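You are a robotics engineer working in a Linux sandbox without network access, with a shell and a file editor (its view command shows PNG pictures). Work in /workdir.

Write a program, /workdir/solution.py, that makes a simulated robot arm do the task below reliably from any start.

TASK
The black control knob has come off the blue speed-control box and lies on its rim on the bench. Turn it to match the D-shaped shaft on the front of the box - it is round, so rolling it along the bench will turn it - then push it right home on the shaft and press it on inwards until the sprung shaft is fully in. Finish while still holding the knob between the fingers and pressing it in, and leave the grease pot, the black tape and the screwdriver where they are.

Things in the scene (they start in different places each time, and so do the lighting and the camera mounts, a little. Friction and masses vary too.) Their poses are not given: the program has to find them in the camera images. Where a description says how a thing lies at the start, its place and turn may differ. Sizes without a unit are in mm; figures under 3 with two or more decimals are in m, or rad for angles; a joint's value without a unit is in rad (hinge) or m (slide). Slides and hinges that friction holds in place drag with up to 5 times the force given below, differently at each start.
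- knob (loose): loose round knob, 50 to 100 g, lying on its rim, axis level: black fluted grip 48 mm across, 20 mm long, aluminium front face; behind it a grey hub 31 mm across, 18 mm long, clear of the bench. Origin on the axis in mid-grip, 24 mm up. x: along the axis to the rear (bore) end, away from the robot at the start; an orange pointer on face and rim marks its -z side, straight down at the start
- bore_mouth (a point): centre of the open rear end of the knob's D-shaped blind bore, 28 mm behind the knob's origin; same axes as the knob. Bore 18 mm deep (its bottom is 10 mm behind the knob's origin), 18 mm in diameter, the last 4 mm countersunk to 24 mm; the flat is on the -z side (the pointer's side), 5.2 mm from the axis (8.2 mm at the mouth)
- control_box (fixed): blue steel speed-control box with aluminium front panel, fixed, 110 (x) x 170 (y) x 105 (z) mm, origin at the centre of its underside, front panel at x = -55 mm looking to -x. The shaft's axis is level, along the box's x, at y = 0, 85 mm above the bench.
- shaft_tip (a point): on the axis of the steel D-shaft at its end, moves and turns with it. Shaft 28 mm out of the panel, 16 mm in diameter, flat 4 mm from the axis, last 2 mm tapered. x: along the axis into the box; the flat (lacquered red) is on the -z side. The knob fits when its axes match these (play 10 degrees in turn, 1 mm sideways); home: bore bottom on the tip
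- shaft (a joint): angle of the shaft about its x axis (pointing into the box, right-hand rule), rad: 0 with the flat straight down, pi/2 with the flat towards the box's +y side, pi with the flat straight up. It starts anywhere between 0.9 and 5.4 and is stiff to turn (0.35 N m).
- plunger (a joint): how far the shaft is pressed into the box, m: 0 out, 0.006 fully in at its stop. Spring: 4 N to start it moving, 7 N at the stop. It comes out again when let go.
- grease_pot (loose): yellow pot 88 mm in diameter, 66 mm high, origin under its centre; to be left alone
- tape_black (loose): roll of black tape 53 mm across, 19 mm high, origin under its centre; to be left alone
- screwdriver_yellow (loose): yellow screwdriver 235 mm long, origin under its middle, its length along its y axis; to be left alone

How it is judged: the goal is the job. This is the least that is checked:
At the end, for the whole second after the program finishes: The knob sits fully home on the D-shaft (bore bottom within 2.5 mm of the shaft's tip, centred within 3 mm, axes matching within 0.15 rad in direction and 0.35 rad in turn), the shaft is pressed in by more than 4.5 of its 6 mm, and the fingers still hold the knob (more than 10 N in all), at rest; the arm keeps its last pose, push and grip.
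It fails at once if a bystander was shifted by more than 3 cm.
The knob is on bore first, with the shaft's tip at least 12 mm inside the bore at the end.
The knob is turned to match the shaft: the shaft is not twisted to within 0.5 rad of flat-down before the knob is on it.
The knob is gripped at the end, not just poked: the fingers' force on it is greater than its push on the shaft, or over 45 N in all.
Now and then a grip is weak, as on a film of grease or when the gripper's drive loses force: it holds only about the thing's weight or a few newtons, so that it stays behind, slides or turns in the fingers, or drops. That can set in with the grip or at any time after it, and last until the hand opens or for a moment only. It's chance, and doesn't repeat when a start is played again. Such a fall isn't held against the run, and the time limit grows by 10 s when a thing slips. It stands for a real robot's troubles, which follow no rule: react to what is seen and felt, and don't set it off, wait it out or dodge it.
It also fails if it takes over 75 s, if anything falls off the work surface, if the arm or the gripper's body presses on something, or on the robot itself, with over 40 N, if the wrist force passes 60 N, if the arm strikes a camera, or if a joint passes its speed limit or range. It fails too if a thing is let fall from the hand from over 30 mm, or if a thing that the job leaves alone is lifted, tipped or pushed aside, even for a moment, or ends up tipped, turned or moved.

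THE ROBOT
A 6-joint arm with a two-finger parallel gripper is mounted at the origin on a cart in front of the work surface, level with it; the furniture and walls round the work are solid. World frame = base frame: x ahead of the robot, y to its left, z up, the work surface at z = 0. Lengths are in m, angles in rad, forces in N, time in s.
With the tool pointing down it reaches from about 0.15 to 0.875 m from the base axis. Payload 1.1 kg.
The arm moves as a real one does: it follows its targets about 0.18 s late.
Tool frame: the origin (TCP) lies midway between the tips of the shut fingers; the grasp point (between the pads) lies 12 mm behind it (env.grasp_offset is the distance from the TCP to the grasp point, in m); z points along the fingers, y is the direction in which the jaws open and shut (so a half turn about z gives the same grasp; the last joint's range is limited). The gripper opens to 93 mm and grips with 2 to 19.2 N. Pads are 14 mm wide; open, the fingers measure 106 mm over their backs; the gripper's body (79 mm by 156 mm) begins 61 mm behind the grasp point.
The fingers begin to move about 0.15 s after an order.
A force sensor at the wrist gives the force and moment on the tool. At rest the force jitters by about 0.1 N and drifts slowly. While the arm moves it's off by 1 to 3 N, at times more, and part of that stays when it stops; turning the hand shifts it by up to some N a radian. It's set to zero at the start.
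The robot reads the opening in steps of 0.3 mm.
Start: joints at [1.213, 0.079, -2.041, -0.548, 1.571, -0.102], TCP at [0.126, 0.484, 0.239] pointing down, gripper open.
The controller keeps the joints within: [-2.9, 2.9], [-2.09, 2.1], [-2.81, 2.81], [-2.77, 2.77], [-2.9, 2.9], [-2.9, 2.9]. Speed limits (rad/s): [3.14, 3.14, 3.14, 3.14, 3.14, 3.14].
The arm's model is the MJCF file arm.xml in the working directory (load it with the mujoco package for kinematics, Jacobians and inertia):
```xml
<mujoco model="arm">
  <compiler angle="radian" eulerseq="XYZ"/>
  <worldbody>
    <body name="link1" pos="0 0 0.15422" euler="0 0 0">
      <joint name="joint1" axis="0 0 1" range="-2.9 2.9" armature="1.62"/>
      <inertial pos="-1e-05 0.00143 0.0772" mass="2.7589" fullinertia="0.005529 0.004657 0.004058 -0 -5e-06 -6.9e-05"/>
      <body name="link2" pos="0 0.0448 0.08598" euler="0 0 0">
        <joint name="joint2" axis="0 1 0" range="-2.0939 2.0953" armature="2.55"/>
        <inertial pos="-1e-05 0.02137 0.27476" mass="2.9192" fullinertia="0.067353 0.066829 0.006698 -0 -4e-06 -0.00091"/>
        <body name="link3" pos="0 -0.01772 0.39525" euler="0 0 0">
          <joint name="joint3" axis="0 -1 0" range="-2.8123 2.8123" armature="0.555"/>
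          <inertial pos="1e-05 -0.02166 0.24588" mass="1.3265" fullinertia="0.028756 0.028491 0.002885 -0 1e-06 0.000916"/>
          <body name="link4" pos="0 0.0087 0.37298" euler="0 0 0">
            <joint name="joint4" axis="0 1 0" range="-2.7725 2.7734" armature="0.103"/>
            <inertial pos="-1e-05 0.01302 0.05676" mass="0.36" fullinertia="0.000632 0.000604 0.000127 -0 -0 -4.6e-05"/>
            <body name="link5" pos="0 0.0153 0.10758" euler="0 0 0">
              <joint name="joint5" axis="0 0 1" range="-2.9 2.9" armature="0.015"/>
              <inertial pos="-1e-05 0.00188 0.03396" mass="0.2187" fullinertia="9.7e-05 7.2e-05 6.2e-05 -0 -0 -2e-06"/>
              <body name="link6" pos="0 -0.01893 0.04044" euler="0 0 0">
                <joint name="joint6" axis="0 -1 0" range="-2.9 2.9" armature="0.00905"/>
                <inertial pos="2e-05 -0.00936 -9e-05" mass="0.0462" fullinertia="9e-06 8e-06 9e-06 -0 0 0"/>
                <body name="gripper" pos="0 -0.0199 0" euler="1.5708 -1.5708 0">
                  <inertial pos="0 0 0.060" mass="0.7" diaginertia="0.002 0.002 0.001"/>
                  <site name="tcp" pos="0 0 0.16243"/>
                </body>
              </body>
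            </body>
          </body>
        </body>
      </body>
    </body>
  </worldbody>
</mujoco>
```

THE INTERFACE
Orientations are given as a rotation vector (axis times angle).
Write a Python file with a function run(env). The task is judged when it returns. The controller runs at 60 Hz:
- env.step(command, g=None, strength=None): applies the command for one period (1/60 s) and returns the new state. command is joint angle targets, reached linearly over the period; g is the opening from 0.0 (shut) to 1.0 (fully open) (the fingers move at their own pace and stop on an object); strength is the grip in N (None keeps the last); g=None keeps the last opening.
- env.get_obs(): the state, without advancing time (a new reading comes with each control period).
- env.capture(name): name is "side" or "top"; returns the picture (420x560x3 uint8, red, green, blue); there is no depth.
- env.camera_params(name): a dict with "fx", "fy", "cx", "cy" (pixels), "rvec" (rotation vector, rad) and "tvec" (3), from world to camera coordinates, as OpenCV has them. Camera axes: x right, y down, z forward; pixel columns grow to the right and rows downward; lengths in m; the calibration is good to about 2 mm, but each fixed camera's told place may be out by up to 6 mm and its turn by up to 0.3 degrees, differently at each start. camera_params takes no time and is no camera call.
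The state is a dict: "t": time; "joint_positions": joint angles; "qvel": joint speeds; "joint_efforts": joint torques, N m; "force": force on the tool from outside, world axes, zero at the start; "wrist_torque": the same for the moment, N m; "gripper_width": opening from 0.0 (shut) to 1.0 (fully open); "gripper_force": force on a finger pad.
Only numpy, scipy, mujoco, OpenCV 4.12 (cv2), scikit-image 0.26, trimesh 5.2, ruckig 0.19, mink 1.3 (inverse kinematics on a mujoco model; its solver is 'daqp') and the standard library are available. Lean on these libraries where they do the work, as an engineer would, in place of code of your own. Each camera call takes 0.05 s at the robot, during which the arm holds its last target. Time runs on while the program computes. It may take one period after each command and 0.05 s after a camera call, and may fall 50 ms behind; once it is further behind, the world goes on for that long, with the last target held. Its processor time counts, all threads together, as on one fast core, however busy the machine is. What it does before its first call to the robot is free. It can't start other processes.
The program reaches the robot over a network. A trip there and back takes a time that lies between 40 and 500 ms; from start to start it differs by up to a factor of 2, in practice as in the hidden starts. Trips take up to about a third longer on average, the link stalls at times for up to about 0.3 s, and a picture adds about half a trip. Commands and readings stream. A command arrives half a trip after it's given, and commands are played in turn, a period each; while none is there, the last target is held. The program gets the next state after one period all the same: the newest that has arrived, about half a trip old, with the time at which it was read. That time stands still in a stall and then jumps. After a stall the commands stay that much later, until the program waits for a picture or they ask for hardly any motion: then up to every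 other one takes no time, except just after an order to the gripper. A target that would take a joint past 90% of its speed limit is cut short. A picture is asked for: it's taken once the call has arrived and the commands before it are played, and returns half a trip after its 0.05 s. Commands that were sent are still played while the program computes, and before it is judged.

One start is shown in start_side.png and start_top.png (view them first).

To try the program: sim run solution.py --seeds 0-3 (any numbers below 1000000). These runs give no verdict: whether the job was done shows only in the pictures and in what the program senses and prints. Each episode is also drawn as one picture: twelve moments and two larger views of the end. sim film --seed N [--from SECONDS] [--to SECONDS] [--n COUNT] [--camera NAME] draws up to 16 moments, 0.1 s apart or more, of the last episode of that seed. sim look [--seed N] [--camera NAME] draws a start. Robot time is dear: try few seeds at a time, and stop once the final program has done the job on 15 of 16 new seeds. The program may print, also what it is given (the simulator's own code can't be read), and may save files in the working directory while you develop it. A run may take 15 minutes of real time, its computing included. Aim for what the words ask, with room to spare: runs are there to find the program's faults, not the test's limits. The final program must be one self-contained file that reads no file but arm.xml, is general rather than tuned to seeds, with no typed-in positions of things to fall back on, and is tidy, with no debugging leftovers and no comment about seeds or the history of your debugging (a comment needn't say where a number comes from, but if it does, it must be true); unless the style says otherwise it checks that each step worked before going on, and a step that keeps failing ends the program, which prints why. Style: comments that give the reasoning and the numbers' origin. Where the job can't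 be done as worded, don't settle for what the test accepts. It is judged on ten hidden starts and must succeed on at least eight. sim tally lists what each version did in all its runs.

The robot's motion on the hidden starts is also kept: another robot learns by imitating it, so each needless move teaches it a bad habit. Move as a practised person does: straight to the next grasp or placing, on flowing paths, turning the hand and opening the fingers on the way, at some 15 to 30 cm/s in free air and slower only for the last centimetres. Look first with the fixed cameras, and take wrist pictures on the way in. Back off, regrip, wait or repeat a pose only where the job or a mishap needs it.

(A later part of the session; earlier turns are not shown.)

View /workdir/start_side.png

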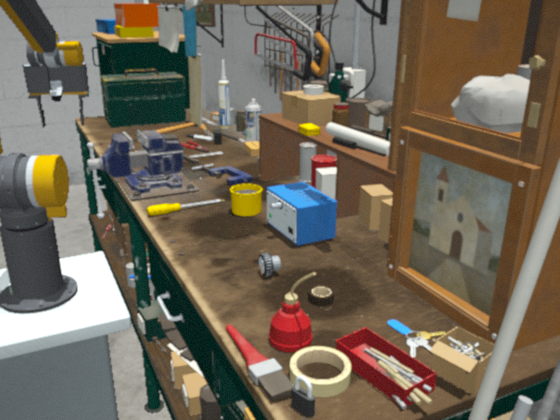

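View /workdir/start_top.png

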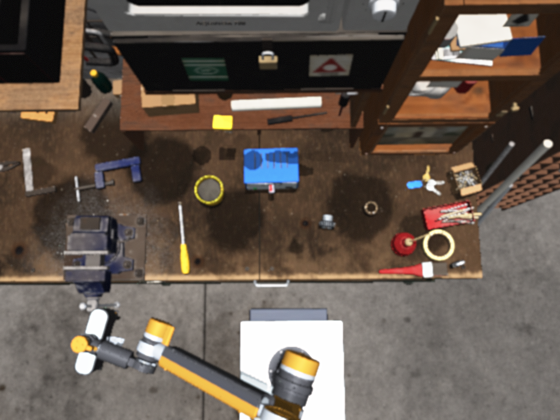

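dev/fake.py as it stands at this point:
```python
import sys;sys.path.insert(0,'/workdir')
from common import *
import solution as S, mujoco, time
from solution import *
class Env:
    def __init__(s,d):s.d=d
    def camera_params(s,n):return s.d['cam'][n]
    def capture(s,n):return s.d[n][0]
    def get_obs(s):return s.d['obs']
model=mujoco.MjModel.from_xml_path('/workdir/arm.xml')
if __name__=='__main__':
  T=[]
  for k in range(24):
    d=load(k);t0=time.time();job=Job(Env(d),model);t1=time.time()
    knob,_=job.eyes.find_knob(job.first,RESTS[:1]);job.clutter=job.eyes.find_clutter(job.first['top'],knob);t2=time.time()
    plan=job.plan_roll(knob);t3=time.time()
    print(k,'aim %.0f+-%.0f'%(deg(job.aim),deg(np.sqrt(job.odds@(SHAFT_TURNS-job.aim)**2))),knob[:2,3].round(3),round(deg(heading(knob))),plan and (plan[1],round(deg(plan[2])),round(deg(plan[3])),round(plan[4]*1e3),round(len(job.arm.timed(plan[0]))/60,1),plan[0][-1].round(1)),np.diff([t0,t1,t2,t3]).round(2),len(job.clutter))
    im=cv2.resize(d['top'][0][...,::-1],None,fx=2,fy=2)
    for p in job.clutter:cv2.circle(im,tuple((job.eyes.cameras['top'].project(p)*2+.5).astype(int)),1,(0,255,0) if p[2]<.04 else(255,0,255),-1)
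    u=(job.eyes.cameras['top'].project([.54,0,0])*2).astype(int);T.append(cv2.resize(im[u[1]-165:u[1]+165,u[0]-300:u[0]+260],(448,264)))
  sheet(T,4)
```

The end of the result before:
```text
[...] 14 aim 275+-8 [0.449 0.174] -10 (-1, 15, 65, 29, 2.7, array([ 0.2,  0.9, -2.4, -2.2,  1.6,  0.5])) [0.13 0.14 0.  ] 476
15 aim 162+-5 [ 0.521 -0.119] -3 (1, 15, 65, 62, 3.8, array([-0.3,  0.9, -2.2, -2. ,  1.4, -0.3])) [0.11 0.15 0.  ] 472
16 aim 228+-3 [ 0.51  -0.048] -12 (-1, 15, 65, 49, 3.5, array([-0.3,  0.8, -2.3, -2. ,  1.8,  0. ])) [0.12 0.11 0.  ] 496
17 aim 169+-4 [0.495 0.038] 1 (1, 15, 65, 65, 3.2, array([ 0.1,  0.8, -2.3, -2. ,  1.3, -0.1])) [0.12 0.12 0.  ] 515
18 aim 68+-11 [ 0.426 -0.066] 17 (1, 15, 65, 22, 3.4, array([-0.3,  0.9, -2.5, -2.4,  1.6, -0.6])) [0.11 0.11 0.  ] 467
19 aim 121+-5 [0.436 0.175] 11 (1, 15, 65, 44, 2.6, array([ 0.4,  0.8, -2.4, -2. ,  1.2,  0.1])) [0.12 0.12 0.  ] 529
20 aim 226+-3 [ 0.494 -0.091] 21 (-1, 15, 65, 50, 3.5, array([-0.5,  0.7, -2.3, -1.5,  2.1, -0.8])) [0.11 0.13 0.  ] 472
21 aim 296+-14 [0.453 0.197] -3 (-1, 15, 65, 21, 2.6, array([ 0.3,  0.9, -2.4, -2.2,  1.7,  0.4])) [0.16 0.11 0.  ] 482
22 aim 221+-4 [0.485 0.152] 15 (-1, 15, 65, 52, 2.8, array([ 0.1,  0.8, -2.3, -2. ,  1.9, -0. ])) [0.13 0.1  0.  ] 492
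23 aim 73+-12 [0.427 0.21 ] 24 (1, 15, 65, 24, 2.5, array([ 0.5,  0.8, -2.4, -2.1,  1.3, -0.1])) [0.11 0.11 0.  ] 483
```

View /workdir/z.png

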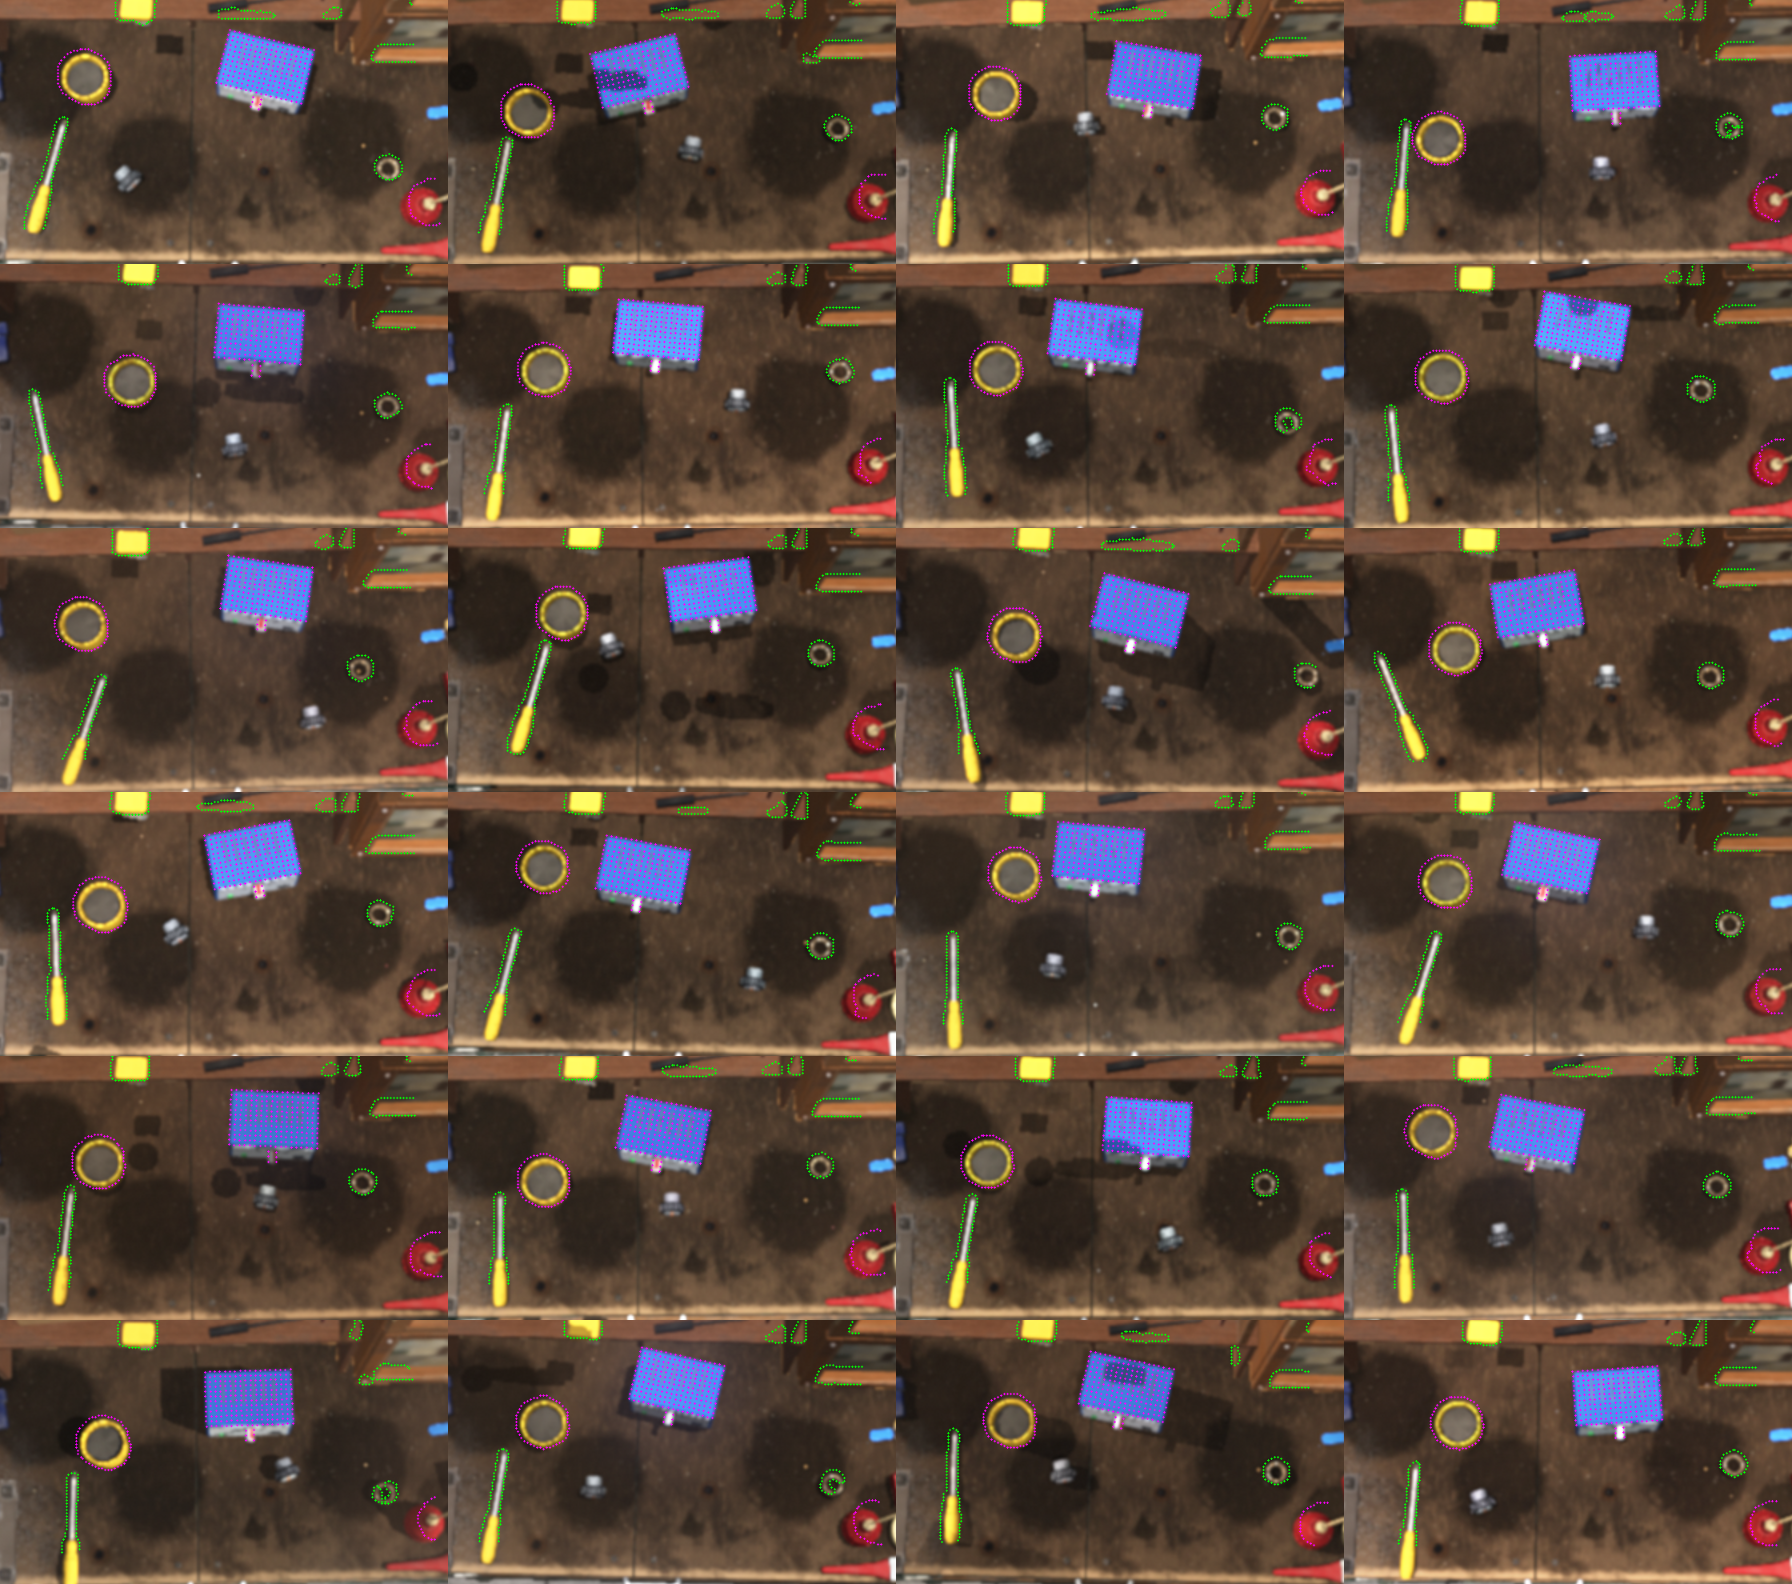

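```bash
cd /workdir; mkdir -p logs; cat > dev/wrap.py <<'E'

import pickle, traceback
PROBE=True
class Rec:
    def __init__(s,env): s.env=env;s.log=[];s.pics=[];s.cam={}
    def camera_params(s,n): s.cam[n]=s.env.camera_params(n);return s.cam[n]
    def get_obs(s): return s.env.get_obs()
    def capture(s,n):
        im=s.env.capture(n);s.pics.append((n,len(s.log),im));return im
    def step(s,q,g=None,strength=None):
        o=s.env.step(q,g,strength);s.log.append((q,g,o));return o
_run=run
_held=Eyes.find_held_knob;HELD=[]
def _h(self,*a):
    r=_held(self,*a);HELD.append((a,r,{n:dict(c.__dict__) for n,c in self.cameras.items()},self.box));return r
Eyes.find_held_knob=_h
def run(env):
    r=Rec(env);truth=None
    try:
        out=_run(r)
        if PROBE and out:
            job,fit=out;a0=fit.felt_angle;res=[]
            for _ in range(50):fit.step(.016)
            def tq():
                o=job.arm.state;ax=job.eyes.shaft[:3,0];return ax@o['wrist_torque'],ax@np.cross((job.arm.pose@job.held)[:3,3]-job.arm.pose[:3,3]+.162*job.arm.pose[:3,2],fit.force@job.eyes.shaft[:3,:3].T)
            for way in(1,-1):
                t0=np.subtract(*tq()) if way==1 else t0;fit.aim=a0+way*rad(32);sm=0
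                for i in range(400):
                    fit.step(.016,rad(14));sm+=.3*(np.subtract(*tq())-t0-sm)
                    if -way*sm>.15:break
                res.append(deg(fit.felt_angle))
            truth=np.mean(res);print('PLAY',np.round(res),'centre',round(truth),'vision',round(deg(job.odds@SHAFT_TURNS)))
    except Exception: print(traceback.format_exc()[-600:])
    key='%.0f'%(abs(r.cam['top']['tvec'][0])*1e6)
    pickle.dump(dict(log=r.log,pics=r.pics,cam=r.cam,held=HELD,truth=truth),open('/workdir/logs/%s.pkl'%key,'wb'));print('log',key)
E
cat solution.py dev/wrap.py > dev/x2.py; sim run dev/x2.py --seeds 0-3
```

```text
seed 0: ran (16.56 s, 0.33 s of it while the program computed)
  peaks (forces smoothed over 0.04 s; joint_speed as a share of its limit): {'wrist_N': 21.71, 'joint_speed': 0.34}
  printed:
      0.0 s  aim 190 +- 4
      0.0 s  rolling the knob 65 mm to the left
      5.0 s  seen [0.2 0.1 0. ] turn 205 pointer 0 32195 32195
      8.3 s  at shaft [-2.8  2.5  1.8] pitch 0.5 hand roll 0 pointer -16 240 -204
     10.2 s  on [-0.3  0.3 -0.2]
     11.4 s  pressed free 18.6 depth 24.5 [-16.8  -1.1   9.2] centre [-0.   0.6]
    PLAY [191. 165.] centre 178 vision 190
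    log 46469
seed 1: ran (15.86 s, 0.31 s of it while the program computed)
  peaks (forces smoothed over 0.04 s; joint_speed as a share of its limit): {'wrist_N': 21.22, 'joint_speed': 0.33}
  printed:
      0.0 s  aim 188 +- 4
      0.0 s  rolling the knob 66 mm to the left
      5.7 s  seen [0.3 6.4 0. ] turn 188 pointer -132 0 0
      8.1 s  at shaft [-1.1  0.4  0.9] pitch -0.8 hand roll 15 pointer -4 10291 10210
      9.8 s  on [-0.3 -0.   0.3]
     10.9 s  pressed free 17.7 depth 23.7 [-16.4  -0.7   9.2] centre [0.  0.6]
    PLAY [191. 169.] centre 180 vision 188
    log 41793
seed 2: ran (15.35 s, 0.23 s of it while the program computed)
  peaks (forces smoothed over 0.04 s; joint_speed as a share of its limit): {'wrist_N': 19.12, 'joint_speed': 0.27}
  printed:
      0.0 s  aim 119 +- 6
      0.0 s  rolling the knob 44 mm to the right
      5.4 s  seen [-1.2  5.2  0. ] turn 92 pointer 0 22775 22775
      8.0 s  at shaft [-0.7 -0.1  1.5] pitch 2.0 hand roll 12 pointer -44 386 0
      9.8 s  on [-1.8  2.3  1.2]
     11.2 s  pressed free 17.6 depth 24.0 [-14.4   0.6   9. ] centre [0.7 0.9]
    PLAY [119. 108.] centre 114 vision 119
    log 52389
seed 3: ran (18.22 s, 0.28 s of it while the program computed)
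  peaks (forces smoothed over 0.04 s; joint_speed as a share of its limit): {'wrist_N': 19.16, 'joint_speed': 0.37}
  printed:
      0.0 s  aim 232 +- 3
      0.0 s  rolling the knob 47 mm to the left
      5.5 s  seen [-0.4 -6.1  0. ] turn 261 pointer -180 0 0
      7.9 s  at shaft [-1.2 -0.   2. ] pitch -1.0 hand roll -15 pointer 0 19454 19454
      9.6 s  on [-1.  -1.1  1. ]
     10.7 s  pressed free 17.6 depth 23.8 [-14.5  -0.    9.3] centre [-0.1  0.8]
    PLAY [256. 223.] centre 240 vision 232
    log 41212
seed 0 drawn, picture: /workdir/pics/film_30_0.png
seed 1 drawn, picture: /workdir/pics/film_30_1.png
seed 2 drawn, picture: /workdir/pics/film_30_2.png
seed 3 drawn, picture: /workdir/pics/film_30_3.png
4 run
```

```bash
cd /workdir; cat > dev/v7.py <<'E'
from fake import *
import sys
T=[]
for key in sys.argv[1:]:
    L=pickle.load(open(f'logs/{key}.pkl','rb'))
    for a,r,cams,box in L['held'][:2]:
        for n,im in a[0].items():
            c=Camera.__new__(Camera);c.__dict__=cams[n];u=c.project(r[:3,3]).round();t=crop(im,u,22,10,cv2.INTER_CUBIC)
            for P,col in((apply(r,KNOB_HULL),(0,255,0)),(apply(box@shift(*TIP),drum((0,),.008)),(255,0,255))):
                for Q in P:cv2.circle(t,tuple(((c.project(Q)-u+22.5)*10).astype(int)),2,col,-1)
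            T.append(t)
sheet(T,4)
E
cat > dev/v8.py <<'E'
from fake import *
import sys
L=pickle.load(open(f'logs/{sys.argv[1]}.pkl','rb'));A=Arm(Env({'obs':L['log'][0][2]}),model);box=L['held'][-1][3] if L['held'] else np.eye(4);Sh=box@shift(*TIP)
for i,(q,g,o) in enumerate(L['log']):
    if i%int(sys.argv[4])==0 and float(sys.argv[2])<o['t']<float(sys.argv[3]):
        c=inv(Sh)@A.fk(q);m=inv(Sh)@A.fk(o['joint_positions'])
        print(i,round(o['t'],2),(c[:3,3]*1e3).round(1),(m[:3,3]*1e3).round(1),round(deg(np.arcsin(-m[2,1])),1),(Sh[:3,:3].T@o['force']).round(1),(Sh[:3,:3].T@o['wrist_torque']).round(2),round(g*93,1),round(o['gripper_width']*93,1),round(o['gripper_force'],1))
E
python dev/v7.py 46469 41793 52389 41212; python dev/v8.py 46469 7.5 14 6
```

View /workdir/z.png

```text
366 7.54 [-36.8   0.   -7. ] [-47.5  14.5  -9.4] 0.7 [ 1.  -0.3 -0.5] [-0.07  0.19 -0.03] 24.0 47.5 19.2
372 7.64 [-36.8   0.   -7. ] [-42.    6.1  -7.7] 0.4 [ 0.9 -1.1 -0.4] [-0.05  0.19 -0.03] 24.0 47.5 19.2
378 8.43 [-36.8   0.   -7. ] [-36.9   0.1  -7. ] 0.1 [ 0.9 -0.7 -0.1] [-0.03  0.21 -0.02] 24.0 47.5 19.2
384 8.53 [-35.7  -1.6  -7. ] [-36.8   0.   -7. ] 0.1 [ 0.7 -0.7 -0. ] [-0.02  0.2  -0.01] 24.0 47.5 19.2
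390 8.63 [-32.8  -2.2  -7. ] [-36.8   0.   -7. ] 0.1 [ 0.9 -0.7 -0.2] [-0.02  0.2  -0.02] 24.0 47.5 19.2
396 8.71 [-29.8  -2.4  -7. ] [-36.8  -0.1  -7. ] 0.1 [ 0.9 -0.8  0.1] [-0.02  0.21 -0.02] 24.0 47.5 19.2
402 8.83 [-26.8  -2.5  -7. ] [-35.9  -1.2  -7. ] 0.1 [ 0.6 -0.7 -0.3] [-0.03  0.22 -0.01] 24.0 47.5 19.2
408 8.92 [-23.8  -2.5  -7. ] [-34.2  -1.8  -7. ] 0.1 [ 0.5 -0.9  0. ] [-0.02  0.21 -0.02] 24.0 47.5 19.2
414 9.03 [-20.8  -2.5  -7. ] [-31.1  -2.3  -7. ] 0.1 [ 0.8 -1.3  0.4] [-0.04  0.21 -0.03] 24.0 47.5 19.2
420 9.13 [-18.7  -2.5  -7. ] [-28.2  -2.5  -7. ] 0.1 [ 0.8 -0.8  0. ] [-0.02  0.21 -0.02] 24.0 47.5 19.2
426 9.24 [-17.6  -2.5  -7. ] [-25.1  -2.5  -7. ] 0.1 [ 0.7 -0.7 -0.3] [-0.03  0.21 -0.02] 24.0 47.5 19.2
432 9.33 [-17.1  -2.5  -7. ] [-22.4  -2.5  -7. ] 0.1 [ 1.1 -0.6 -0.3] [-0.03  0.2  -0.02] 24.0 47.5 19.2
438 9.43 [-15.9  -2.5  -7. ] [-20.   -2.5  -7. ] 0.1 [ 0.8 -0.8 -0.1] [-0.03  0.21 -0.02] 24.0 47.5 19.2
444 9.54 [-14.6  -2.5  -7. ] [-18.4  -2.5  -7. ] 0.1 [ 1.  -0.8 -0.6] [-0.04  0.21 -0.03] 24.0 47.5 19.2
450 9.63 [-13.1  -2.5  -7. ] [-17.5  -2.5  -7. ] 0.1 [ 1.  -0.8 -0.2] [-0.03  0.2  -0.02] 24.0 47.5 19.2
456 9.72 [-11.8  -2.5  -7. ] [-16.8  -2.5  -7. ] 0.1 [ 0.6 -1.1 -0.4] [-0.04  0.2  -0.02] 24.0 47.5 19.2
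462 9.83 [-10.8  -2.5  -7. ] [-15.6  -2.5  -7. ] 0.1 [ 0.8 -0.8  0. ] [-0.03  0.21 -0.02] 24.0 47.5 19.2
468 9.94 [-9.6 -2.5 -7. ] [-14.3  -2.5  -7. ] 0.1 [ 0.6 -0.6 -0.2] [-0.02  0.22 -0.01] 24.0 47.5 19.2
474 10.03 [-8.4 -2.5 -7. ] [-13.2  -2.5  -7. ] 0.1 [ 0.4 -0.5 -0.8] [-0.01  0.24 -0.01] 24.0 47.5 19.2
480 10.13 [-7.2 -2.5 -7. ] [-11.9  -2.5  -7. ] 0.1 [ 0.9 -0.3 -0.5] [0.01 0.23 0.  ] 24.0 47.5 19.2
486 10.23 [-6.  -2.5 -7. ] [-10.8  -2.5  -7. ] 0.1 [ 0.4 -0.5 -0.3] [ 0.01  0.25 -0.  ] 24.0 47.5 19.2
492 10.32 [-3.9 -2.5 -7. ] [-9.8 -2.5 -7. ] 0.1 [ 0.6 -0.8 -0.3] [0.02 0.24 0.01] 24.0 47.5 19.2
498 10.43 [-2.2 -2.5 -7. ] [-8.5 -2.5 -7. ] 0.1 [ 0.7 -0.4 -0.2] [0.02 0.26 0.01] 24.0 47.5 19.2
504 10.51 [-0.8 -2.5 -7. ] [-7.5 -2.5 -7. ] 0.1 [ 0.5 -0.3 -0.2] [0.03 0.26 0.02] 24.0 47.5 19.2
510 10.63 [ 0.6 -2.5 -7. ] [-5.6 -2.5 -7. ] 0.1 [ 0.9 -0.7 -0.1] [0.04 0.27 0.02] 24.0 47.5 19.2
516 10.72 [ 2.1 -2.5 -7. ] [-4.  -2.5 -7. ] 0.1 [ 0.5 -0.5 -0.2] [0.05 0.27 0.02] 24.0 47.5 19.2
522 10.83 [ 3.5 -2.5 -7. ] [-2.7 -2.5 -7.2] 0.1 [-4.  -0.8  2.4] [-0.    0.74 -0.  ] 24.0 47.5 19.2
528 10.94 [ 4.3 -2.5 -7. ] [-1.2 -2.5 -7.2] 0.1 [-4.5 -0.8  2.3] [-0.02  0.86 -0.01] 24.0 47.5 19.2
534 11.03 [ 4.7 -2.5 -6.9] [ 0.2 -2.5 -7.2] 0.1 [-5.2 -1.   2.9] [-0.04  0.93 -0.02] 24.0 47.5 19.2
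540 11.13 [ 4.8 -2.5 -6.9] [ 1.5 -2.5 -7.2] 0.1 [-6.  -1.3  3.2] [-0.04  1.   -0.03] 24.0 47.5 19.2
546 11.23 [ 4.9 -2.5 -6.8] [ 2.3 -2.5 -7.4] 0.1 [-11.   -1.1   6.2] [-0.09  1.54 -0.05] 24.0 47.5 19.2
552 11.33 [ 5.  -2.5 -6.8] [ 2.4 -2.4 -7.5] 0.1 [-14.6  -1.7   8.2] [-0.15  1.93 -0.07] 24.0 47.5 19.2
558 11.43 [ 5.  -2.5 -6.6] [ 2.4 -2.4 -7.6] 0.1 [-16.6  -1.6   9.6] [-0.18  2.15 -0.08] 24.0 47.5 19.2
564 11.53 [ 4.2 -2.5 -6.4] [ 2.4 -2.4 -7.6] 0.1 [-17.7  -2.   10.5] [-0.19  2.26 -0.1 ] 24.0 47.5 19.2
570 11.63 [ 1.5 -2.5 -6.1] [ 2.5 -2.4 -7.7] 0.1 [-18.2  -2.1  11. ] [-0.2   2.31 -0.09] 24.0 47.5 19.2
576 11.73 [-1.5 -2.5 -5.8] [ 2.5 -2.4 -7.7] 0.1 [-18.   -1.9  11. ] [-0.2   2.29 -0.09] 24.0 47.5 19.2
582 11.83 [-3.8 -2.5 -5.5] [ 2.4 -2.4 -7.7] 0.1 [-17.   -1.9  11. ] [-0.17  2.1  -0.08] 24.0 47.5 19.2
588 11.93 [-5.  -2.6 -5.2] [ 2.  -2.5 -7.4] 0.1 [-5.5 -0.6  3.7] [0.   0.96 0.  ] 24.0 47.5 19.2
594 12.03 [-5.5 -2.6 -5. ] [ 0.2 -2.5 -7.3] 0.1 [-5.  -0.1  2.7] [0.15 0.89 0.07] 24.0 47.5 19.2
600 12.12 [-5.8 -2.6 -4.9] [-2.  -2.6 -7.3] 0.2 [-3.7  1.5  2. ] [0.33 0.81 0.16] 24.0 47.5 19.2
606 12.22 [-5.9 -2.5 -4.9] [-3.8 -2.6 -7.2] 0.2 [-3.2  1.8  0.8] [0.34 0.76 0.17] 24.0 47.5 19.2
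612 12.32 [-6.  -2.4 -4.8] [-4.2 -2.6 -6.5] 0.2 [ 2.7  2.7 -3.2] [0.46 0.14 0.24] 24.0 47.5 19.2
618 12.42 [-6.  -2.2 -4.8] [-4.9 -2.4 -6.1] 0.2 [ 4.1  3.1 -5.1] [0.55 0.   0.28] 24.0 47.5 19.2
624 12.53 [-6.1 -2.  -4.9] [-5.5 -2.3 -5.9] 0.2 [ 5.4  3.3 -5.8] [ 0.54 -0.04  0.27] 24.0 47.5 19.2
630 12.63 [-6.1 -1.8 -5. ] [-6.  -2.  -5.9] 0.6 [ 3.3  0.7 -4.5] [0.15 0.16 0.07] 24.0 47.5 19.2
636 12.73 [-6.1 -2.  -5.1] [-6.2 -1.9 -5.8] 1.6 [ 4.   0.6 -5.9] [0.16 0.16 0.08] 24.0 47.5 19.2
642 12.83 [-6.1 -2.1 -5.2] [-6.4 -1.9 -5.6] 2.9 [ 5.3  1.4 -8.1] [0.22 0.17 0.12] 24.0 47.5 19.2
648 12.94 [-6.1 -2.2 -5.4] [-6.4 -1.9 -5.5] 3.5 [ 6.2  2.6 -9.6] [0.37 0.16 0.2 ] 24.0 47.5 19.2
654 13.03 [-6.1 -2.4 -5.6] [-6.5 -2.  -5.5] 3.1 [ 8.1  4.3 -9.7] [ 0.69 -0.12  0.35] 24.0 47.5 19.2
660 13.13 [-6.1 -2.4 -5.8] [-6.6 -2.  -5.7] 2.1 [ 5.9  4.1 -6.8] [ 0.71 -0.03  0.36] 24.0 47.5 19.2
666 13.23 [-6.1 -2.5 -6. ] [-6.7 -2.  -5.8] 0.8 [ 3.8  3.7 -5. ] [0.68 0.13 0.35] 24.0 47.5 19.2
672 13.33 [-6.1 -2.6 -6.2] [-6.8 -2.2 -6. ] -0.6 [ 1.7  3.4 -3.4] [0.68 0.3  0.36] 24.0 47.5 19.2
678 13.43 [-6.1 -2.7 -6.3] [-6.7 -2.4 -6. ] -2.1 [ 0.1  3.5 -2.5] [0.67 0.48 0.34] 24.0 47.5 19.2
684 13.53 [-6.1 -2.7 -6.4] [-6.7 -2.5 -5.9] -3.5 [-0.3  3.7 -3.5] [0.67 0.63 0.32] 24.0 47.5 19.2
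690 13.62 [-6.1 -2.8 -6.4] [-6.6 -2.5 -5.8] -4.7 [-0.3  3.1 -4.6] [0.69 0.73 0.31] 24.0 47.5 19.2
696 13.73 [-6.1 -2.9 -6.4] [-6.5 -2.7 -5.8] -6.4 [-0.8  2.6 -3.5] [0.6  0.79 0.23] 24.0 47.5 19.2
702 13.82 [-6.1 -3.  -6.5] [-6.3 -2.9 -5.9] -7.6 [-1.   1.7 -3.2] [0.55 0.77 0.19] 24.0 47.5 19.2
708 13.93 [-6.1 -3.1 -6.5] [-6.  -3.1 -6. ] -9.1 [-1.   1.2 -2.6] [0.49 0.71 0.16] 24.0 47.5 19.2
```

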